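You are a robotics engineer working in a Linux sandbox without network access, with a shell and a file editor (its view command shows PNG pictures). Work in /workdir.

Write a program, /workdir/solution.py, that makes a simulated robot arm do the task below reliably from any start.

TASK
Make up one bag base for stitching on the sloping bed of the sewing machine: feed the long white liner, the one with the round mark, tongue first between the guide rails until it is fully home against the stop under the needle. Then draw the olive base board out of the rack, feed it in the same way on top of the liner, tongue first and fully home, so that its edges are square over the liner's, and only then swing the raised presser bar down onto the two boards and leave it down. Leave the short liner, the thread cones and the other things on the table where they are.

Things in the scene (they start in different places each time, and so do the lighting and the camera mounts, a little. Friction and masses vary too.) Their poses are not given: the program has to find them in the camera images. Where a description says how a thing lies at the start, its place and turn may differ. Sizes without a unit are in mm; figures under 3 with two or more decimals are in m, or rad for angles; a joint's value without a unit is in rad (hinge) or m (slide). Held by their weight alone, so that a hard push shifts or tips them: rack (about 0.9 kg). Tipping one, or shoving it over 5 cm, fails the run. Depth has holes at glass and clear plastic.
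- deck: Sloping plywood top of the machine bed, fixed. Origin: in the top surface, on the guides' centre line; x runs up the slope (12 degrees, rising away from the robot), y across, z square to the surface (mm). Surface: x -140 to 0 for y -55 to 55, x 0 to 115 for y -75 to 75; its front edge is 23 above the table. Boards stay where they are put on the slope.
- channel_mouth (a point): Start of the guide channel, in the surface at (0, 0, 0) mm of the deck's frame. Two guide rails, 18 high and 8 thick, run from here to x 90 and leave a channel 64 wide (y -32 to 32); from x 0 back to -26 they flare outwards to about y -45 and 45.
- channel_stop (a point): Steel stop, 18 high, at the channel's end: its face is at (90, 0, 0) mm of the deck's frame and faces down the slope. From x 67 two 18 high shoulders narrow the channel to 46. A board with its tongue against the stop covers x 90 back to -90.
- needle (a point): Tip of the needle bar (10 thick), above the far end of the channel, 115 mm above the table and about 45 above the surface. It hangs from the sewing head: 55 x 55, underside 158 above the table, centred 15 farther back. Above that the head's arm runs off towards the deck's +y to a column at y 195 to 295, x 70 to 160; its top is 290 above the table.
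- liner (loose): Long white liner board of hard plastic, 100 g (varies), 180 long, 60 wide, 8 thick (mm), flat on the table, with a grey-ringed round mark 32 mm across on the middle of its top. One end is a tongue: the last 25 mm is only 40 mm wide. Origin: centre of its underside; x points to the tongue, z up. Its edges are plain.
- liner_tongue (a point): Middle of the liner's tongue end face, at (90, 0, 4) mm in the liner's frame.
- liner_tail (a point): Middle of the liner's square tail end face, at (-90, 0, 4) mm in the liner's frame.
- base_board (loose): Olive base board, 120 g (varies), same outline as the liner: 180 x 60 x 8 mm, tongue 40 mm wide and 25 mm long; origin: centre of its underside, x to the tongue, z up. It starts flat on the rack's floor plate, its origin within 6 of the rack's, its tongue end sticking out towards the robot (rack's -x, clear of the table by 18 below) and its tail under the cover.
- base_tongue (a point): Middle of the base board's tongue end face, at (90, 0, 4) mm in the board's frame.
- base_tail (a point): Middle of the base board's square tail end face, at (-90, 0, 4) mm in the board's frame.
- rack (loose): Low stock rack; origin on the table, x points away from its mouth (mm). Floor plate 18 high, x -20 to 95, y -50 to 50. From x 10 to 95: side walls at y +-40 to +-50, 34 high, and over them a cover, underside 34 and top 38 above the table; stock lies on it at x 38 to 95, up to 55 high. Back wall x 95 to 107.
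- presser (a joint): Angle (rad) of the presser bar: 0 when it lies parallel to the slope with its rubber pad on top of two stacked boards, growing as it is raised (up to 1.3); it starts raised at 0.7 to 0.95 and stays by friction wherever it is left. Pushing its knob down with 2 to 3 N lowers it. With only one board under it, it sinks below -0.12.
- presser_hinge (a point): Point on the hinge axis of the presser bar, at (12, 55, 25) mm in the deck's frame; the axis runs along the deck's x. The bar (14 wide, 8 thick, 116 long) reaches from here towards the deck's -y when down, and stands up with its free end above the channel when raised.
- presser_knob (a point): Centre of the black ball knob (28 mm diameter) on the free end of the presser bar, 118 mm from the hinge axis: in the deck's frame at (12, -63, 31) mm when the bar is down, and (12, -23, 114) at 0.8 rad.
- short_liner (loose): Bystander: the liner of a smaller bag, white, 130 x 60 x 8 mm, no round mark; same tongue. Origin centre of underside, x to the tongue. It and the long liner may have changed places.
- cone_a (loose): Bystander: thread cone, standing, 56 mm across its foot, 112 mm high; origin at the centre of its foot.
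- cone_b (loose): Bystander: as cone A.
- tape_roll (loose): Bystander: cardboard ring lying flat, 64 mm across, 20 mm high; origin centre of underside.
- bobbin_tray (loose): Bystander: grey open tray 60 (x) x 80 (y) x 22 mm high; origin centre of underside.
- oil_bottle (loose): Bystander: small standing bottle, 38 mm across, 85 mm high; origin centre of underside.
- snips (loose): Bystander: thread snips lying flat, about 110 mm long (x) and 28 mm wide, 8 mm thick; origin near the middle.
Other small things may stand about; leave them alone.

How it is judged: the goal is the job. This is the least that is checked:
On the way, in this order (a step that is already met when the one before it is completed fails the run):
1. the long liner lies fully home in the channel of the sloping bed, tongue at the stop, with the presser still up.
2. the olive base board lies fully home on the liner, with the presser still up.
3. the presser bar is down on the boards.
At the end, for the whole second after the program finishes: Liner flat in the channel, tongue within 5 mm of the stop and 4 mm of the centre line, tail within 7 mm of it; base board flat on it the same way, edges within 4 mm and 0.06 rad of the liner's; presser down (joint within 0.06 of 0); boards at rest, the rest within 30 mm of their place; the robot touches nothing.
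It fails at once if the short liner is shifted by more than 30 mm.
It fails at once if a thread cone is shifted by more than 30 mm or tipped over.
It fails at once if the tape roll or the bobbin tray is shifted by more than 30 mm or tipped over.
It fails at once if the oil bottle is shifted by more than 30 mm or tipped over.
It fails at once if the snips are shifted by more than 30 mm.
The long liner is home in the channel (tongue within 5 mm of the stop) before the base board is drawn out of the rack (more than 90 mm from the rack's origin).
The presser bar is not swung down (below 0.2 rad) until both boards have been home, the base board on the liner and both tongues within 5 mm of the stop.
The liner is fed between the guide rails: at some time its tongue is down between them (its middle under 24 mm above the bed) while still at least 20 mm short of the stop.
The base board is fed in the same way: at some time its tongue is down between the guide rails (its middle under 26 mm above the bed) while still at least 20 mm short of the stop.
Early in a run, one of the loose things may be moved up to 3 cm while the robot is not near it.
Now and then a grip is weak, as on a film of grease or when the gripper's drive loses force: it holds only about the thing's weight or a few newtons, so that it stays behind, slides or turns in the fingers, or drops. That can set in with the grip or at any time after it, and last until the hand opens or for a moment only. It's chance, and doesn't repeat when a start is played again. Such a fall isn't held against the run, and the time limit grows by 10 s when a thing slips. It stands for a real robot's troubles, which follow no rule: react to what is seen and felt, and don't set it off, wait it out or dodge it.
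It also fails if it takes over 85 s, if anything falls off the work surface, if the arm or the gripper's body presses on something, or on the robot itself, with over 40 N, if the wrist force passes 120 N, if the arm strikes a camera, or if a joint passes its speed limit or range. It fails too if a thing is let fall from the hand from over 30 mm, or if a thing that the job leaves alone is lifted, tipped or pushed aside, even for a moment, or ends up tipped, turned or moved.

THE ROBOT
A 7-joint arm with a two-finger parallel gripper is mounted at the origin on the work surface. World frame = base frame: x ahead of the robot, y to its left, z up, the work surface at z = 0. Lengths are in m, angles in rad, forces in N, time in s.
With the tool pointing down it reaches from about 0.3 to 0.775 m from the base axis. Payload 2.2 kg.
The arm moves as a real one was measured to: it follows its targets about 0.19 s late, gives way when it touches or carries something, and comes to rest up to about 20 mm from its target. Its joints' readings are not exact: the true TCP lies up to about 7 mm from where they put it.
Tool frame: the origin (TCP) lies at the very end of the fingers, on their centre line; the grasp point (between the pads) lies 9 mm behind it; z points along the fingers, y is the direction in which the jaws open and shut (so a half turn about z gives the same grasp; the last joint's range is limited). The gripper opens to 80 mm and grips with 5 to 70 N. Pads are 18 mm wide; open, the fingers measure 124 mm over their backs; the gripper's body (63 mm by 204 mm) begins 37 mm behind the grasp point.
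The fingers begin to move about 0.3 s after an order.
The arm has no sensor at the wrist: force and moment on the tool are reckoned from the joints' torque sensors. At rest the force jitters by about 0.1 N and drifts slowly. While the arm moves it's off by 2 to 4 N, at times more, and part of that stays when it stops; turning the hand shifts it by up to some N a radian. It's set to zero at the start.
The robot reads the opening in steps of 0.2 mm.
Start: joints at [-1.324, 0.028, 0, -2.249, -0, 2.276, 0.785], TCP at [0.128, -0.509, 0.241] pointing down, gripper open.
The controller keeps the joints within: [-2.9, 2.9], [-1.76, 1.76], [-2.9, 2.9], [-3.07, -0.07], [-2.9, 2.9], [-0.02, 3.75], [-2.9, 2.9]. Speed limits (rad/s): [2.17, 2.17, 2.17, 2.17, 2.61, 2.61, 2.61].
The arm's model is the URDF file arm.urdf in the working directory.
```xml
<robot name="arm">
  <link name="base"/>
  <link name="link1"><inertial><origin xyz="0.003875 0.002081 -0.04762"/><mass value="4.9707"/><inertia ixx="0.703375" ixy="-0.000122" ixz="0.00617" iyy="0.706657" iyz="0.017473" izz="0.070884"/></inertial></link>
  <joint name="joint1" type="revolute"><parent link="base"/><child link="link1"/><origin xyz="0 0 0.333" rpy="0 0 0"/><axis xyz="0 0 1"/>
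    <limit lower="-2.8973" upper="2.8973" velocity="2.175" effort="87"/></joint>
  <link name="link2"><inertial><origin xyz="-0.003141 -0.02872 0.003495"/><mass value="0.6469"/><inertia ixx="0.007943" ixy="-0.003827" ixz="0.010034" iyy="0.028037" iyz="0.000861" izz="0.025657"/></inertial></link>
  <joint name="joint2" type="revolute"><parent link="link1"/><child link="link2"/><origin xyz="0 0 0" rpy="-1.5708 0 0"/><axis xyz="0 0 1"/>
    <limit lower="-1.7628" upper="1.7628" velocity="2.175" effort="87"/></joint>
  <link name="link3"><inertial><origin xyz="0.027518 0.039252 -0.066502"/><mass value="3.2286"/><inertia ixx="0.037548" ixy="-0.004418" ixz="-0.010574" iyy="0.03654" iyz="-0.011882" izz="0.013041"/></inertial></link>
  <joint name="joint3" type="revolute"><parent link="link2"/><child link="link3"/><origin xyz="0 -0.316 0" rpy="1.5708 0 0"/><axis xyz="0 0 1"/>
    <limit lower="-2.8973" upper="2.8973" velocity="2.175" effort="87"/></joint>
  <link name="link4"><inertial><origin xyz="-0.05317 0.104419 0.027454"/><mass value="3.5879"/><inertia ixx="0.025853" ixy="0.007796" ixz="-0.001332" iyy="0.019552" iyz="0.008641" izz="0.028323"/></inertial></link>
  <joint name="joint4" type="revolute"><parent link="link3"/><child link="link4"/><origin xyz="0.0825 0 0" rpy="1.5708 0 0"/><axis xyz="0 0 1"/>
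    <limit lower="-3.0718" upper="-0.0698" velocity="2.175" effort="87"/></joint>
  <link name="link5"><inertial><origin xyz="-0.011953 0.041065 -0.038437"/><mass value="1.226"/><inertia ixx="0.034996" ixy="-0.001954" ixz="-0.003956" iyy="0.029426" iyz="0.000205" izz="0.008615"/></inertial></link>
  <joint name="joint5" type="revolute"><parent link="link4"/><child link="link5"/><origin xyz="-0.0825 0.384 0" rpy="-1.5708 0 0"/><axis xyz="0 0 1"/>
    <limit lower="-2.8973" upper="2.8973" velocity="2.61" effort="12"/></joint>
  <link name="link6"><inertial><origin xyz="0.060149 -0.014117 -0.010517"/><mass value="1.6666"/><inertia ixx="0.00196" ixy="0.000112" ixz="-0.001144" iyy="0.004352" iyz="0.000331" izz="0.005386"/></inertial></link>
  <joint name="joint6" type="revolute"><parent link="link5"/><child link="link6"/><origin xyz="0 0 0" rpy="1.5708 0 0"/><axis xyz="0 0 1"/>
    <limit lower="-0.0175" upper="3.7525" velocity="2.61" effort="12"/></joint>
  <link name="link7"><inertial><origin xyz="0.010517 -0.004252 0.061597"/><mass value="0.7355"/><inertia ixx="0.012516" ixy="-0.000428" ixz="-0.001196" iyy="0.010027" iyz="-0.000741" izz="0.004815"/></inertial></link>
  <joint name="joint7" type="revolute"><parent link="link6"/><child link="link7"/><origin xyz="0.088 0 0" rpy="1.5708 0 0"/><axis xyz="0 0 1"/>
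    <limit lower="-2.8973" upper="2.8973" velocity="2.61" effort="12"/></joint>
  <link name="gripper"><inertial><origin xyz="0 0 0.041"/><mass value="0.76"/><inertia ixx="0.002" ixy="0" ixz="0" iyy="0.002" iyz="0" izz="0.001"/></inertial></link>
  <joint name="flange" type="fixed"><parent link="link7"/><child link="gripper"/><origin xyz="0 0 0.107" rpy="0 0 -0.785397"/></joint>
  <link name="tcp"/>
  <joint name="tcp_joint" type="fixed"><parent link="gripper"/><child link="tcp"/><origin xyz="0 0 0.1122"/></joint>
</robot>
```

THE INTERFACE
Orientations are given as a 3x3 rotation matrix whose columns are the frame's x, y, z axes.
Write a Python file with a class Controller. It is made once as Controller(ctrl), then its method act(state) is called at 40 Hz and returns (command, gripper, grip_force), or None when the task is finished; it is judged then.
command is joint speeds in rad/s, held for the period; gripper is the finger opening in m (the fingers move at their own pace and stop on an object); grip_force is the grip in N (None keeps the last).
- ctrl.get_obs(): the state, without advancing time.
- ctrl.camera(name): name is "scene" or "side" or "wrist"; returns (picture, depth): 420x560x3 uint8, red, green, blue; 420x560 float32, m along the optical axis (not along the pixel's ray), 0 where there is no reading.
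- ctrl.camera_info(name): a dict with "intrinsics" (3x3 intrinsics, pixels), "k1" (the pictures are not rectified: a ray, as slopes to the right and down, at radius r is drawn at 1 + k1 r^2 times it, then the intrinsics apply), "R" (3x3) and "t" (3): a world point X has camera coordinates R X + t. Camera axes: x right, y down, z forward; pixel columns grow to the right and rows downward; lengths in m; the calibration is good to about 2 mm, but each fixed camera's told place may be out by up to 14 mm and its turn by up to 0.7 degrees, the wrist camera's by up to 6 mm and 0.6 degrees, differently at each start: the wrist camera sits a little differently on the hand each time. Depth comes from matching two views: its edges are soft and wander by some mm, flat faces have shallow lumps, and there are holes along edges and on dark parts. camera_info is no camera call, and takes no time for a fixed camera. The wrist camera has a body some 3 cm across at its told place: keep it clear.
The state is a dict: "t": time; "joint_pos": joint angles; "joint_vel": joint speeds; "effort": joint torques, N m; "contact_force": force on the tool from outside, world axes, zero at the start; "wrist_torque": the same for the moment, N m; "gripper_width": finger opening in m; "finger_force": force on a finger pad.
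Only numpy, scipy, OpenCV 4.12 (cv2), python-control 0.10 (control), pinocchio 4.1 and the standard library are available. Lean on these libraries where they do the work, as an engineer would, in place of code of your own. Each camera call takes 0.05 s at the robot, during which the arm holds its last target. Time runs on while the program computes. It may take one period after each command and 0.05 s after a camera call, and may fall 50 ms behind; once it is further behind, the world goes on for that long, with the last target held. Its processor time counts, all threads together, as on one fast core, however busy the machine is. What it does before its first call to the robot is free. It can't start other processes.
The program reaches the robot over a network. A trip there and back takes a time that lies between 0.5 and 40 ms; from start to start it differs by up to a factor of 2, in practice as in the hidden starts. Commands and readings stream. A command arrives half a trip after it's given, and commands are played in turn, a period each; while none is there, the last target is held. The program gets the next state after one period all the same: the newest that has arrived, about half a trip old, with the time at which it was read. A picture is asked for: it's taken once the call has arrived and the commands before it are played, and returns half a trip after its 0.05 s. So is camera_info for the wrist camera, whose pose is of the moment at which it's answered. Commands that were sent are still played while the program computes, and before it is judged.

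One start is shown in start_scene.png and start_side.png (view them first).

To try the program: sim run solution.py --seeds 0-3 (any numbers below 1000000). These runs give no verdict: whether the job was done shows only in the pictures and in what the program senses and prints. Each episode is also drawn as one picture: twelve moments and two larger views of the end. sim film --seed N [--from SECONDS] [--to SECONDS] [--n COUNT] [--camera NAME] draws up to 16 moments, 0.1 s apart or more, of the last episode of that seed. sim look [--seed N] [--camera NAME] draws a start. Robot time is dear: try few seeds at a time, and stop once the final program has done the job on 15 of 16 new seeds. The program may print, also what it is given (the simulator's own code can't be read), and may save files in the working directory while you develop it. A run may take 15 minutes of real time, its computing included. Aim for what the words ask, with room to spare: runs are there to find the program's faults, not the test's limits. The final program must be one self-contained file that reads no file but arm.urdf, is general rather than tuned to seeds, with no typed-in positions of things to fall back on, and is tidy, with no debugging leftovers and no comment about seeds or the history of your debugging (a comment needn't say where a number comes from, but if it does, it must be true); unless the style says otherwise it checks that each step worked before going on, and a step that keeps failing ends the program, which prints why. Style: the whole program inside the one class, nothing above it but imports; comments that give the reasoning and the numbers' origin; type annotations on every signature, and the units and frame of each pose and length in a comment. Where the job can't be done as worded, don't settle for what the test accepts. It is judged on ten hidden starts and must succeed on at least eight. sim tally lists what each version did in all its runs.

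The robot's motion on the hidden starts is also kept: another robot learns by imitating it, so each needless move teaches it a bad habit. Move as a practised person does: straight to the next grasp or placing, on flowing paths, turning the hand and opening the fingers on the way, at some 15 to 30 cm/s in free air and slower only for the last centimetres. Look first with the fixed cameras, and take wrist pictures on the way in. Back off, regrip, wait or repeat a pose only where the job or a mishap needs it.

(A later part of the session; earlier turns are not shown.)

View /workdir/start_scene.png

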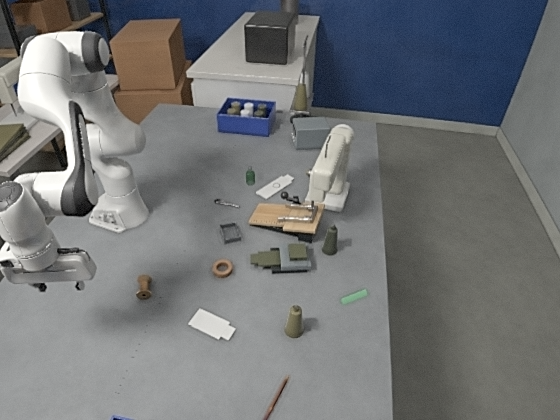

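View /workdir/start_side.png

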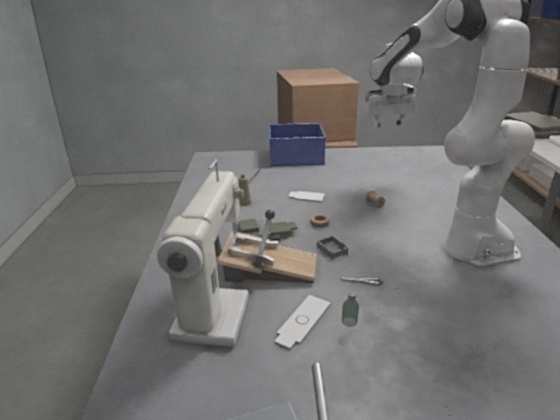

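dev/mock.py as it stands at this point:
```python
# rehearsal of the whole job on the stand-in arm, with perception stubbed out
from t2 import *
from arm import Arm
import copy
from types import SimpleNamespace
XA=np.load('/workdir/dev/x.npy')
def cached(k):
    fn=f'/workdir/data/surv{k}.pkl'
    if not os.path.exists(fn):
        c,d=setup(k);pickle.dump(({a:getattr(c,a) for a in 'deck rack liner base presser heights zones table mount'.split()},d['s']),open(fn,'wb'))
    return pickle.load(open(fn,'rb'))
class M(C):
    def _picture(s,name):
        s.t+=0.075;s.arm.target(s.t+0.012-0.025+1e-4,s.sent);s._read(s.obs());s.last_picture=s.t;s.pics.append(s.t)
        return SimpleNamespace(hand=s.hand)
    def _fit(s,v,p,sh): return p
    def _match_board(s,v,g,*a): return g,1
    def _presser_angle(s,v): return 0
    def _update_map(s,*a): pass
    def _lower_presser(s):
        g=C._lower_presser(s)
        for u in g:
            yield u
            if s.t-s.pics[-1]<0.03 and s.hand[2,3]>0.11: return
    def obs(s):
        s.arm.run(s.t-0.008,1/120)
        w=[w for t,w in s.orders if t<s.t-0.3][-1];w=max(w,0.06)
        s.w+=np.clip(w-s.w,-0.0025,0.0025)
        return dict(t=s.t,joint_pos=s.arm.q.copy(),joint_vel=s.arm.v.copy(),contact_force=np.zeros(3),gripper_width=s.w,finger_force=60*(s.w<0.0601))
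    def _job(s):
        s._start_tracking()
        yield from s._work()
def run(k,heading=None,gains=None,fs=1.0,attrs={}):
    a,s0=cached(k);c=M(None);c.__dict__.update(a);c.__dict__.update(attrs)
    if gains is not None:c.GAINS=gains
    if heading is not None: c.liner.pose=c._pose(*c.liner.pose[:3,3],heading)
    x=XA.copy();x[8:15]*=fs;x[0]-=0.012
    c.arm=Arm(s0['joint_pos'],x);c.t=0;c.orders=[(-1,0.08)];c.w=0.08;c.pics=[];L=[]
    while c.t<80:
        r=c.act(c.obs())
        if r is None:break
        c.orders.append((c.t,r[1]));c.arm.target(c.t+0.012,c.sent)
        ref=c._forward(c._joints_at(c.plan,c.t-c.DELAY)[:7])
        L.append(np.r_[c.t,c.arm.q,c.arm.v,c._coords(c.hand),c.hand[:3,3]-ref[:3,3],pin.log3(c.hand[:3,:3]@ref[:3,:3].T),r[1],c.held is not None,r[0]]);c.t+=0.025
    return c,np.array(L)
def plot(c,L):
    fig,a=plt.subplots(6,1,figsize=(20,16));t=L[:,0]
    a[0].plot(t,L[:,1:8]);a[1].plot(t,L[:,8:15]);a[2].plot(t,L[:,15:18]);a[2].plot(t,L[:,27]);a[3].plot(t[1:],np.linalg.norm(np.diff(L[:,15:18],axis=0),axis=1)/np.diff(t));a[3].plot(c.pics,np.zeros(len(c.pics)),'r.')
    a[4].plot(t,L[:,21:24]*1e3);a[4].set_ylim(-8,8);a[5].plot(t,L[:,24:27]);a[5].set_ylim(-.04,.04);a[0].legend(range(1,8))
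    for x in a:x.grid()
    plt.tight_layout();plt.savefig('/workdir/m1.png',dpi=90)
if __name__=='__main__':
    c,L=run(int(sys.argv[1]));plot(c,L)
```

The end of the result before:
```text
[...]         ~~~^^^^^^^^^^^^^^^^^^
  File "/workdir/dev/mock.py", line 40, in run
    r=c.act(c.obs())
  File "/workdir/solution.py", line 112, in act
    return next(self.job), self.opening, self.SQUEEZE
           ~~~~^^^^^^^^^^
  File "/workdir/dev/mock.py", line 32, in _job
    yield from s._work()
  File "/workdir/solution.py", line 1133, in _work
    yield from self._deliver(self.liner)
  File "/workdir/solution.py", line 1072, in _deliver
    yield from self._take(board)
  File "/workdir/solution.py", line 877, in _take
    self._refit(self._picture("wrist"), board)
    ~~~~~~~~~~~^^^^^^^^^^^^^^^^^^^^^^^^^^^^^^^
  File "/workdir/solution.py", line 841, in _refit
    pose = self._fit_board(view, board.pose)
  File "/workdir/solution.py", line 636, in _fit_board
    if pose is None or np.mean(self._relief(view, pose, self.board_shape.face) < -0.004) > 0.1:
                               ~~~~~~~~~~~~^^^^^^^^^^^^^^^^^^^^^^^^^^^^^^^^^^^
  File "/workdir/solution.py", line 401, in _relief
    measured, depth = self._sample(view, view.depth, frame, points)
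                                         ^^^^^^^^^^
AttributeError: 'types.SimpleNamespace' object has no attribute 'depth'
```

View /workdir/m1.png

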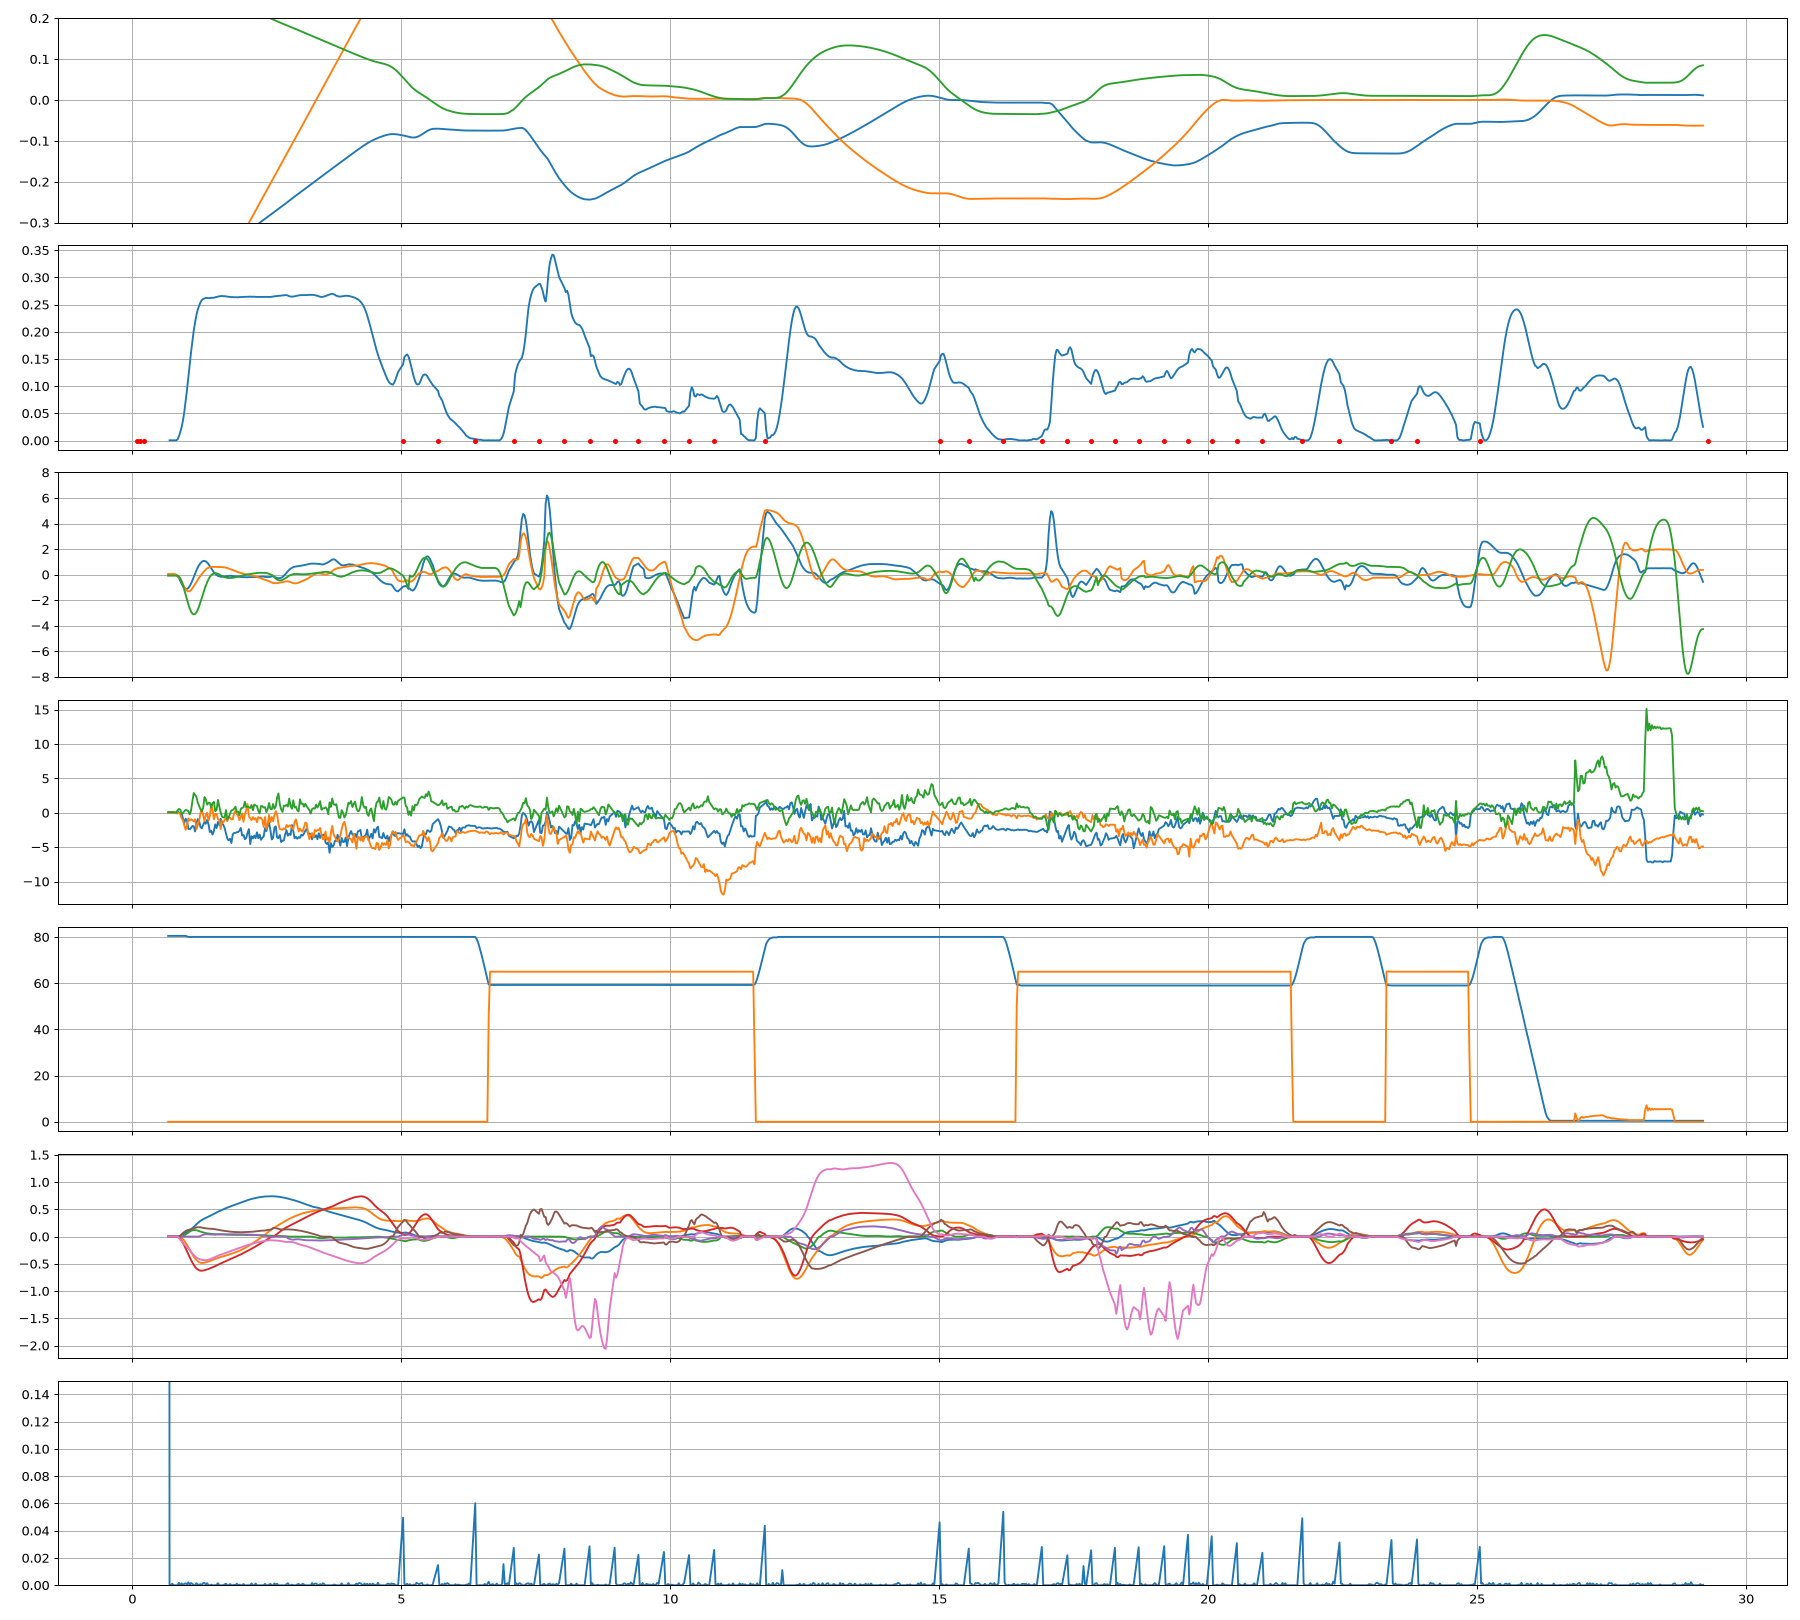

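```bash
cd /workdir; sed -i 's/    def _fit(s,v,p,sh): return p/    def _fit(s,v,p,sh): return p\n    def _fit_board(s,v,p): return p\n    def _fit_face(s,v,p,sh): return p\n    def _fit_rim(s,v,p,sh,sp): return p\n    def _behind_tail(s,v,p): return np.zeros(3)\n    wrist_view=None/' dev/mock.py; (cd dev; OMP_NUM_THREADS=1 python3 mock.py 9); sed -n 1,480p solution.py
```

```bash
cd /workdir; sed -n 690,1150p solution.py
```

View /workdir/m1.png

```text
Done after 29.3 s: both boards are home and the presser is down.
from collections import deque
from collections.abc import Callable, Generator
from types import SimpleNamespace
from typing import Any

import cv2
import numpy as np
import pinocchio as pin
from scipy.spatial.transform import Rotation


class Controller:
    """Feeds the liner and the base board into the sewing machine and lowers the presser.

    Lengths are in m, angles in rad, forces in N. A pose is a 4x4 matrix, in the world (base) frame
    unless its comment names another. The deck, board and rack frames are those of the task sheet.
    The hand frame is the tool frame turned half round its x: origin at the fingertips, z up the
    fingers, x towards the wrist camera.

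    The job is a generator that yields one joint-speed command per period. A lead point runs along
    straight legs and a moving average of it is the reference, so that corners are rounded, and a
    goal that a wrist picture corrects on the way bends the path without a stop.
    """

    Steps = Generator[np.ndarray, None, None]  # yields joint speeds, rad/s

    class Failure(Exception):
        """The job cannot go on."""

    class Mishap(Exception):
        """A step went wrong in a way that another try can mend."""

    DT = 0.025  # s, control period

    # Boards, from the task sheet (m, board frame). Outlines run anticlockwise.
    HALF_LENGTH = 0.090
    WIDTH = 0.060
    THICKNESS = 0.008
    BOARD_OUTLINE = ((-0.090, -0.030), (0.065, -0.030), (0.065, -0.020), (0.090, -0.020),
                     (0.090, 0.020), (0.065, 0.020), (0.065, 0.030), (-0.090, 0.030))
    # Deck and presser, from the task sheet (m, deck frame).
    SLOPE = np.radians(12.0)
    DECK_HEIGHT = 0.023 + 0.140 * np.sin(SLOPE)  # of the deck's origin above the table
    DECK_OUTLINE = ((-0.140, -0.055), (0.0, -0.055), (0.0, -0.075), (0.115, -0.075),
                    (0.115, 0.075), (0.0, 0.075), (0.0, 0.055), (-0.140, 0.055))
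    HINGE = np.array([0.012, 0.055, 0.025])
    KNOB_ARM = 0.118
    KNOB_RADIUS = 0.014
    KNOB_LEAD = np.arcsin(0.006 / 0.118)  # rad: with the bar down the knob is 6 mm above the hinge
    # Rack, from the task sheet (m, rack frame).
    RACK_FLOOR = 0.018
    COVER_TOP = 0.038
    COVER_OUTLINE = ((0.010, -0.050), (0.107, -0.050), (0.107, 0.050), (0.010, 0.050))

    # The hand may go this far up the deck (m, deck x): the knob reaches back to x = -2 mm, and the
    # wrist, taken as 44 mm in radius, should pass it with some 10 mm to spare.
    HAND_LIMIT = -0.056
    TIP_GAP = 0.0013  # m, fingertips above the underside of the board they grip
    HOVER = 0.0015  # m, a board's underside above what it is fed over
    DIP = 0.16  # rad, nose down against the deck as a board enters
    OPEN = 0.080  # m
    SQUEEZE = 65.0  # N: a board held off its middle is kept level by pad friction alone
    FAST, MEDIUM, SLOW = 0.30, 0.15, 0.06  # m/s: free air, near things, last centimetres
    TURN_RADIUS = 0.17  # m: a turn of 1 rad takes as long as a move of this length
    WATCH_PERIOD = 0.37  # s between wrist pictures while a board is held
    TRIES = 7

    # The arm's drive, fitted to logged moves: joint springs and dampers, more of both at the
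    # flange, and dry friction.
    JOINT_SPRING = np.array([38.0, 28.5, 47.5, 24.0, 33.0, 24.0, 9.5])  # N m/rad
    JOINT_DAMPER = np.array([4.2, 6.3, 5.3, 5.3, 3.2, 2.1, 1.1])  # N m s/rad
    FLANGE_SPRING = np.repeat([330.0, 12.3], 3)  # N/m, N m/rad
    FLANGE_DAMPER = np.repeat([28.5, 1.54], 3)  # N s/m, N m s/rad
    ROTOR = np.repeat([0.1, 0.03], [4, 3])  # kg m^2
    FRICTION = np.array([0.87, 0.97, 0.64, 0.81, 0.70, 0.70, 0.39])  # N m
    DELAY = 0.12  # s, from a command to the reading that shows it
    GAINS = (0.5, 2.5, 0.92, 8.0, 0.012, 0.05)

    # Height map of the table within reach (m, world).
    CELL = 0.005
    MAP_CORNER = np.array([0.10, -0.70])
    MAP_SHAPE = (170, 280)

    def __init__(self, ctrl: Any) -> None:
        self.ctrl = ctrl
        cv2.setNumThreads(1)
        self.model = pin.buildModelFromUrdf("arm.urdf")
        self.data = self.model.createData()
        self.tcp_id = self.model.getFrameId("tcp")
        self.flange_id = self.model.getFrameId("gripper")
        self.board_shape = self._plate(self.BOARD_OUTLINE, self.THICKNESS)
        self.deck_shape = self._plate(self.DECK_OUTLINE, 0.0)
        # The middle of the deck is where the boards hide it.
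        self.deck_shape.face = self.deck_shape.face[(np.abs(self.deck_shape.face[:, 1]) > 0.034)
                                                    | (self.deck_shape.face[:, 0] < -0.100)]
        self.cover_shape = self._plate(self.COVER_OUTLINE, self.COVER_TOP)
        self.hand_points = self._hand_points()
        self.kernel = np.hanning(25)[1:-1] / np.hanning(25).sum()  # 0.6 s of smoothing
        self.rays: dict[str, np.ndarray] = {}
        self.fixed_poses: dict[str, np.ndarray] = {}
        self.readings: deque = deque(maxlen=40)  # (time, joint angles)
        self.opening = self.OPEN
        self.watch: Callable[[SimpleNamespace], None] | None = None  # what to do with wrist pictures
        self.last_picture = 0.0  # s
        self.deck_seen_from = 0.25  # m; from farther off the wrist camera is no better than the fixed ones
        self.held: SimpleNamespace | None = None
        self.job = self._job()

    def act(self, state: dict) -> tuple[np.ndarray, float, float] | None:
        self._read(state)
        try:
            return next(self.job), self.opening, self.SQUEEZE
        except StopIteration:
            print(f"Done after {state['t']:.1f} s: both boards are home and the presser is down.")
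        except self.Failure as reason:
            print(f"Stopped after {state['t']:.1f} s: {reason}.")
        return None

    # ------------------------------------------------------------------ geometry

    @staticmethod
    def _pose(x: float = 0.0, y: float = 0.0, z: float = 0.0,
              yaw: float = 0.0, pitch: float = 0.0, roll: float = 0.0) -> np.ndarray:
        """Pose from a shift (m) and turns (rad) about z, then the new y, then the new x."""
        pose = np.eye(4)
        pose[:3, :3] = pin.rpy.rpyToMatrix(float(roll), float(pitch), float(yaw))
        pose[:3, 3] = x, y, z
        return pose

    @staticmethod
    def _coords(pose: np.ndarray) -> np.ndarray:
        """The six numbers that _pose takes, for a pose in any frame."""
        return np.r_[pose[:3, 3], pin.rpy.matrixToRpy(pose[:3, :3].copy())[::-1]]

    def _hand_coords(self, hand: np.ndarray) -> np.ndarray:
        """Coordinates of a hand pose (world), with the yaw on the side that the last joint reaches."""
        coords = self._coords(hand)
        middle = np.arctan2(coords[1], coords[0]) + np.pi / 4  # yaw with the last joint at zero
        coords[3] = middle + (coords[3] - middle + np.pi) % (2 * np.pi) - np.pi
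        return coords

    @staticmethod
    def _apply(pose: np.ndarray, points: np.ndarray) -> np.ndarray:
        """Points (m) of the pose's own frame, in the frame that the pose is given in."""
        return points @ pose[:3, :3].T + pose[:3, 3]

    @staticmethod
    def _grid(*axes: Any) -> np.ndarray:
        """All combinations of the axes' values, one to a row."""
        return np.stack(np.meshgrid(*axes, indexing="ij"), axis=-1).reshape(-1, len(axes))

    def _plate(self, outline: tuple, top: float) -> SimpleNamespace:
        """Sample points (m, the thing's frame) on a flat top at height `top`, and along its rim."""
        corners = np.array(outline)
        rim, normals = [], []
        for start, end in zip(corners, np.roll(corners, -1, axis=0)):
            length = np.linalg.norm(end - start)
            along = (end - start) / length
            # Depth rounds corners off, so keep 4 mm away from them.
            for distance in np.linspace(0.004, length - 0.004, int(length / 0.004) - 1):
                rim.append([*(start + distance * along), top])
                normals.append([along[1], -along[0], 0.0])
        low, high = corners.min(axis=0), corners.max(axis=0)
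        face = self._grid(*(np.arange(a + 0.005, b, 0.005) for a, b in zip(low, high)), [top])
        contour = corners.astype(np.float32)
        inner = [cv2.pointPolygonTest(contour, (x, y), True) > 0.004 for x, y, _ in face]
        return SimpleNamespace(rim=np.array(rim), normals=np.array(normals), face=face[inner], top=top)

    def _hand_points(self) -> np.ndarray:
        """Points (m, hand frame) on the undersides of open fingers, body, camera and wrist."""
        around = np.linspace(0, 2 * np.pi, 14, endpoint=False)
        return np.vstack([
            self._grid([-0.009, 0.009], [-0.050, 0.050], [0.0]),
            self._grid([0.0], [-0.062, 0.062], [0.030]),
            self._grid([-0.030, 0.0, 0.030], np.linspace(-0.100, 0.100, 11), [0.046]),
            self._grid([0.050, 0.080], [-0.018, 0.0, 0.018], [0.072]),
            np.c_[0.046 * np.cos(around), 0.046 * np.sin(around), np.full(14, 0.112)]])

    def _knob(self, angle: float) -> np.ndarray:
        """Centre of the presser's knob (m, deck frame) at a joint angle (rad)."""
        angle += self.KNOB_LEAD
        return self.HINGE + self.KNOB_ARM * np.array([0.0, -np.cos(angle), np.sin(angle)])

    # ------------------------------------------------------------------ arm

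    def _read(self, state: dict) -> None:
        self.state = state
        self.readings.append((state["t"], state["joint_pos"]))
        self.hand = self._forward(state["joint_pos"])

    def _forward(self, joints: np.ndarray) -> np.ndarray:
        """Hand pose (world) at the given joint angles (rad)."""
        pin.framesForwardKinematics(self.model, self.data, joints)
        return self.data.oMf[self.tcp_id].homogeneous * [1.0, -1.0, -1.0, 1.0]

    @staticmethod
    def _joints_at(history: deque, time: float) -> np.ndarray:
        """Joint angles (rad) at a time (s), interpolated from (time, angles) pairs."""
        times, joints = zip(*history)
        return np.array([np.interp(time, times, column) for column in np.transpose(joints)])

    @staticmethod
    def _overturn(coords: np.ndarray) -> np.ndarray:
        """How far (rad) hand coordinates would take the last joint past 2.6 rad, the elbow upright."""
        last_joint = np.arctan2(coords[..., 1], coords[..., 0]) + np.pi / 4 - coords[..., 3]
        return last_joint - np.clip(last_joint, -2.6, 2.6)

    def _inverse(self, hand: np.ndarray, joints: np.ndarray, overturn: float, effort: float) -> np.ndarray:
        """Joint angles (rad) for a hand pose (world) near that of `joints`.

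        The last joint covers only 5.8 rad of headings. By the arm's model, swinging the elbow gains
        it about 0.7 rad a radian, so the spare freedom takes up `overturn` (rad), moving no joint by
        more than `effort` rad. With the upper arm upright the swing gains nothing and is left out.
        """
        elbow = -overturn / 0.7 * np.clip((joints[1] + 0.1) / 0.25, 0.0, 1.0)
        joints = joints.copy()
        for first in (True, False):
            now = self._forward(joints)
            error = np.r_[hand[:3, 3] - now[:3, 3], pin.log3(hand[:3, :3] @ now[:3, :3].T)]
            jacobian = pin.computeFrameJacobian(self.model, self.data, joints, self.tcp_id,
                                                pin.LOCAL_WORLD_ALIGNED)
            inverse = jacobian.T @ np.linalg.inv(jacobian @ jacobian.T + 1e-6 * np.eye(6))
            joints += inverse @ error
            if first:
                wish = np.zeros(7)
                wish[2] = 8.0 * (elbow - joints[2])
                wish[4] = 4.0 * (-1.3 * elbow - joints[4])  # joint 5 turns against the swing
                wish[6] = 100.0 * (np.clip(joints[6], -2.62, 2.62) - joints[6])
                swing = wish - inverse @ (jacobian @ wish)
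                joints += effort * swing / max(np.abs(swing).max(), 1.0)
        return joints

    def _start_tracking(self) -> None:
        self.sent = self.state["joint_pos"].copy()  # the drive's target, rad
        self.goal_overturn = 0.0  # rad, at the end of the present move
        self.trim = np.zeros(7)  # integral of the joint errors, rad
        self.lead = self._hand_coords(self.hand)
        self._halt()

    def _halt(self) -> None:
        """Drops what is left of the path and makes the present pose the reference."""
        yaw = self.lead[3] if not hasattr(self, "reference") else self.reference[3]
        self.joints_ref = self.state["joint_pos"] + self.DELAY * self.state["joint_vel"]
        self.speeds_ref = np.zeros(7)
        self.lead = self._coords(self._forward(self.joints_ref))
        self.lead[3] = yaw + (self.lead[3] - yaw + np.pi) % (2 * np.pi) - np.pi
        self.reference = self.lead.copy()
        self.trail = deque([self.lead.copy()] * len(self.kernel), maxlen=len(self.kernel))
        self.clock = self.state["t"] - self.DT  # s, the time that the reference belongs to
        self.plan: deque = deque([(self.clock, np.r_[self.joints_ref, self.speeds_ref])], maxlen=20)
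        self.calm_force, self.touch = self.state["contact_force"].copy(), np.zeros(3)  # N, world

    def _tick(self, glance: bool = False) -> Steps:
        """One period: advances the reference and steers the drive's target so the arm stays on it.

        The target is held during a camera call. So that the arm does not falter, the target is sent
        ahead by half the call's time before it (`glance`), and the missed periods are made up after.
        """
        self.trail.append(self.lead.copy())
        previous, self.reference = self.reference, self.kernel @ np.array(self.trail)
        # The elbow moves only while the hand does, so that it never disturbs a hand at rest.
        effort = 2.5 * self._distance(self.reference - previous)
        overturn = max(self.goal_overturn, self._overturn(self.reference), key=abs)
        joints = self._inverse(self._pose(*self.reference), self.joints_ref, overturn, effort)
        speeds = (joints - self.joints_ref) / self.DT
        accelerations = (speeds - self.speeds_ref) / self.DT
        self.joints_ref, self.speeds_ref = joints, speeds
        self.clock = max(self.clock + self.DT, self.state["t"] - 4 * self.DT)
        missed = self.clock < self.state["t"] - self.DT / 2
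        self.clock = self.clock if missed else self.state["t"]
        self.plan.append((self.clock, np.r_[joints, speeds]))
        if missed:
            return
        if self.watch is None or not (self.held or self._deck_distance(self.hand) < 0.25):
            self.last_picture = max(self.last_picture, self.state["t"] - self.WATCH_PERIOD + 3 * self.DT)
        periods_left = (self.last_picture + self.WATCH_PERIOD - self.state["t"]) / self.DT
        due = self._joints_at(self.plan, self.state["t"] - self.DELAY)
        error, speed_error = due[:7] - self.state["joint_pos"], due[7:] - self.state["joint_vel"]

        jacobian = pin.computeFrameJacobian(self.model, self.data, joints, self.flange_id,
                                            pin.LOCAL_WORLD_ALIGNED)
        spring = np.diag(self.JOINT_SPRING) + jacobian.T * self.FLANGE_SPRING @ jacobian
        damper = np.diag(self.JOINT_DAMPER) + jacobian.T * self.FLANGE_DAMPER @ jacobian
        inertia = pin.crba(self.model, self.data, joints) + np.diag(self.ROTOR)
        kp, ki, share, pull, soft, kd = self.GAINS
        torque = (damper @ speeds + inertia @ accelerations
                  + share * self.FRICTION * np.tanh((speeds + pull * error) / soft))
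        self.trim = np.clip(self.trim + ki * self.DT * np.clip(error, -0.01, 0.01), -0.035, 0.035)
        target = joints + np.linalg.solve(spring, torque) + kp * error + kd * speed_error + self.trim
        target += 0.04 * speeds * (glance or np.clip(1 - periods_left / 3, 0, 1))
        target = np.clip(target, self.model.lowerPositionLimit + 0.03, self.model.upperPositionLimit - 0.03)
        limit = 0.92 * self.model.velocityLimit
        command = np.clip((target - self.sent) / self.DT, -limit, limit)
        self.sent += command * self.DT
        yield command
        # The force reading wanders by several N as the arm moves; a touch is a departure from its
        # recent mean.
        self.calm_force += 0.02 * (self.state["contact_force"] - self.calm_force)
        self.touch += 0.5 * (self.state["contact_force"] - self.calm_force - self.touch)
        if self.held and not self._gripping():
            raise self.Mishap(f"the {self.held.name} slid out of the fingers")
        if np.linalg.norm(self.touch) > 18.0:
            self.trim[:] = 0.0
            raise self.Mishap("the hand met something")
        if self.watch and periods_left < 0.5:
            self.watch(self._picture("wrist"))

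    def _distance(self, step: np.ndarray) -> float:
        """Length (m) of a step in hand coordinates, its turn included."""
        return float(np.hypot(np.linalg.norm(step[:3]), self.TURN_RADIUS * np.linalg.norm(step[3:])))

    def _go(self, *legs: tuple[Callable[[], np.ndarray], float]) -> Steps:
        """Runs the lead point along legs of (goal, speed in m/s); the arm is some 0.4 s behind it.

        A goal is a function that gives a hand pose (world) from the newest estimates.
        """
        time_left = self.DT
        for goal, speed in legs:
            while True:
                step = self._coords(goal()) - self.lead
                step[3] = (step[3] + np.pi) % (2 * np.pi) - np.pi
                needed = self._distance(step) / speed
                if needed <= time_left:
                    self.lead += step
                    time_left -= needed
                    break
                self.lead += step * time_left / needed
                time_left = self.DT
                yield from self._tick()
        yield from self._tick()

    def _wait(self, done: Callable[[], bool], timeout: float,
              goal: Callable[[], np.ndarray] | None = None) -> Steps:
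        """Keeps tracking, on `goal` if there is one, until done() or for `timeout` s."""
        end = self.state["t"] + timeout
        while not done() and self.state["t"] < end:
            yield from self._go((goal, self.SLOW)) if goal else self._tick()

    def _gap(self) -> float:
        """How far (m) the hand is from the lead point."""
        return float(np.linalg.norm(self.hand[:3, 3] - self.lead[:3]))

    # ------------------------------------------------------------------ cameras

    @staticmethod
    def _camera_pose(info: dict) -> np.ndarray:
        """A camera's pose (world) as told."""
        return pin.SE3(info["R"], info["t"]).inverse().homogeneous

    def _view(self, name: str, colour: np.ndarray, depth: np.ndarray, info: dict) -> SimpleNamespace:
        """A picture with its lens; `pose` is the camera's pose (world) as told."""
        if name not in self.rays:
            pixels = self._grid(np.arange(depth.shape[0]), np.arange(depth.shape[1]))[:, None, ::-1]
            slopes = cv2.undistortPoints(pixels.astype(np.float32), info["intrinsics"],
                                         np.array([info["k1"], 0.0, 0.0, 0.0]))
            self.rays[name] = np.dstack([slopes.reshape(*depth.shape, 2), np.ones_like(depth)])
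        depth = cv2.medianBlur(depth, 3)  # fills the single-pixel holes
        depth[depth <= 0] = np.nan
        return SimpleNamespace(colour=colour, depth=depth, rays=self.rays[name],
                               pose=self._camera_pose(info), intrinsics=info["intrinsics"], k1=info["k1"])

    def _picture(self, name: str) -> SimpleNamespace:
        """Takes a picture; `hand` is the hand's pose (world) at that moment."""
        view = self._view(name, *self.ctrl.camera(name), self.lenses[name])
        self._read(self.ctrl.get_obs())
        self.last_picture = self.state["t"]
        # A picture is exposed 0.05 s before the call returns.
        view.hand = self._forward(self._joints_at(self.readings, self.state["t"] - 0.05))
        if name == "wrist":
            view.pose, self.wrist_view = view.hand @ self.mount, view
        else:  # one array for all of a fixed camera's pictures, so that its corrections stay
            view.pose = self.fixed_poses.setdefault(name, view.pose)
        return view

    def _cloud(self, view: SimpleNamespace, stride: int = 1) -> np.ndarray:
        """The point (m, world) seen in each pixel, NaN where there is no reading."""
        return self._apply(view.pose, view.rays[::stride, ::stride] * view.depth[::stride, ::stride, None])

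    @staticmethod
    def _smooth(depth: np.ndarray, jump: float, size: int) -> np.ndarray:
        """Pixels with a reading and no step of over `jump` m among the size x size around them."""
        spread = cv2.morphologyEx(np.nan_to_num(depth), cv2.MORPH_GRADIENT, np.ones((size, size)))
        return np.isfinite(depth) & (spread < jump)

    def _sample(self, view: SimpleNamespace, image: np.ndarray, frame: np.ndarray,
                points: np.ndarray) -> tuple[np.ndarray, np.ndarray]:
        """Values of `image` where points (m, in `frame`) are drawn, and the points' depths (m)."""
        seen = self._apply((np.linalg.inv(view.pose) @ frame).astype(np.float32),
                           points.reshape(-1, 3).astype(np.float32))
        depth = np.maximum(seen[:, 2], 0.01)
        x, y = seen[:, 0] / depth, seen[:, 1] / depth
        radius2 = np.minimum(x * x + y * y, 2.0)  # farther out the lens formula would fold back
        scale = (1 + view.k1 * radius2) * view.intrinsics[0, 0]
        maps = [(slope * scale + centre).astype(np.float32).reshape(-1, points.shape[-2])
                for slope, centre in zip((x, y), view.intrinsics[:2, 2])]
        values = cv2.remap(image, *maps, cv2.INTER_LINEAR, borderValue=np.nan)
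        return values.reshape(points.shape[:-1]), depth.reshape(points.shape[:-1])

    def _relief(self, view: SimpleNamespace, frame: np.ndarray, points: np.ndarray) -> np.ndarray:
        """How far (m, along z of `frame`) the seen surface is above points (m, in `frame`)."""
        measured, depth = self._sample(view, view.depth, frame, points)
        camera_height = (np.linalg.inv(frame) @ view.pose)[2, 3]
        return (camera_height - points[..., 2]) * (1 - measured / depth)

    @staticmethod
    def _plane(points: np.ndarray, bands: tuple[float, ...]) -> np.ndarray:
        """(a, b, c) of z = a x + b y + c through most of the points (m), within ever narrower bands."""
        rows = np.c_[points[:, :2], np.ones(len(points))]
        plane = np.array([0.0, 0.0, np.median(points[:, 2])])
        for band in bands:
            near = np.abs(rows @ plane - points[:, 2]) < band
            plane = np.linalg.lstsq(rows[near], points[near, 2], rcond=None)[0]
        return plane

    def _calibrate_wrist(self, view: SimpleNamespace) -> None:
        """Finds the camera's pose in the hand frame from the open fingers, and the table's height.

        The told mount is out by up to 6 mm, too much for gripping an 8 mm board. Each pad shows its
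        inner face, its upper face and the side towards the camera.
        """
        points = self._apply(np.linalg.inv(view.hand), self._cloud(view)[self._smooth(view.depth, 0.006, 5)])
        points = points[(np.abs(points[:, 0]) < 0.020) & (np.abs(points[:, 2] - 0.012) < 0.018)]
        corners = []
        for side in (-1, 1):
            finger = points[side * points[:, 1] > 0.025]
            if len(finger) < 200:
                raise self.Failure("the wrist camera does not show the fingers")
            inner = np.percentile(side * finger[:, 1], 1)
            pad = finger[np.abs(side * finger[:, 1] - inner - 0.005) < 0.0025]
            upper = np.median(pad[:, 2])
            front = np.median(pad[pad[:, 2] < upper - 0.003, 0])
            corners.append([front, side * inner, np.median(pad[pad[:, 0] < front - 0.003, 2])])
        # A pad is 18 mm wide, and as high: its middle is the grasp point, 9 mm from the tip.
        self.mount[:3, 3] += [0.009, 0.0, 0.018] - np.mean(corners, axis=0)
        view.pose = view.hand @ self.mount
        # The joints' readings are a little out, so the table need not be at z = 0 as they tell it.
        points = self._cloud(view, 4).reshape(-1, 3) - [*view.hand[:2, 3], 0.0]
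        self.table = self._plane(points[np.abs(points[:, 2]) < 0.03], (0.008, 0.003, 0.002))[2]

    def _level(self, view: SimpleNamespace) -> None:
        """Corrects a fixed camera's tilt and height so that the table it sees is the table."""
        points = self._cloud(view, 3).reshape(-1, 3)
        points = points[(np.abs(points[:, 2]) < 0.05) & (np.linalg.norm(points[:, :2], axis=1) < 0.85)]
        a, b, c = self._plane(points, (0.015, 0.008, 0.005, 0.004))
        view.pose[:3, :3] = Rotation.from_rotvec([-b, a, 0.0]).as_matrix() @ view.pose[:3, :3]
        view.pose[2, 3] += self.table - np.dot([a, b, c], [*view.pose[:2, 3], 1.0])

    # ------------------------------------------------------------------ finding things

    @staticmethod
    def _wooden(view: SimpleNamespace) -> np.ndarray:
        """Pixels of plywood's colour: redder than both the grey table and the olive stock."""
        red, green, blue = np.moveaxis(view.colour.astype(np.float32), 2, 0)
        return (red > 1.06 * green) & (red > 1.2 * blue)

    @staticmethod
    def _place(points: np.ndarray, places: np.ndarray) -> np.ndarray:
        """Copies of the points (m), one for each planar place (x, y, yaw)."""
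        cos, sin = np.cos(places[:, 2:]), np.sin(places[:, 2:])
        x, y, z = points.T
        return np.stack(np.broadcast_arrays(places[:, :1] + cos * x - sin * y,
                                            places[:, 1:2] + sin * x + cos * y, z), axis=-1)

    @staticmethod
    def _stencil(shape: SimpleNamespace, margin: float, every: int) -> np.ndarray:
        """Pairs of points (m, the thing's frame) `margin` inside and outside a plate's rim."""
        rim, normals = shape.rim[::every], shape.normals[::every]
        return np.stack([rim - margin * normals, rim + margin * normals])

    def _match_relief(self, view: SimpleNamespace, frame: np.ndarray, stencil: np.ndarray,
                      tolerance: float, places: np.ndarray) -> np.ndarray:
        """Scores places (x, y, yaw in `frame`) up to 1: a surface inside the rim, a drop outside it.

        Points that are hidden, or have no reading, count neither way.
        """
        inner, outer = (self._relief(view, frame, self._place(points, places)) for points in stencil)
        surface = (np.abs(inner) < tolerance) * 1.0 - (inner < -tolerance)
        drop = (outer < -tolerance) * 1.0 - (np.abs(outer) < tolerance)
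        return np.minimum(surface, drop).mean(axis=1) / 2 + (surface + drop).mean(axis=1) / 4
```

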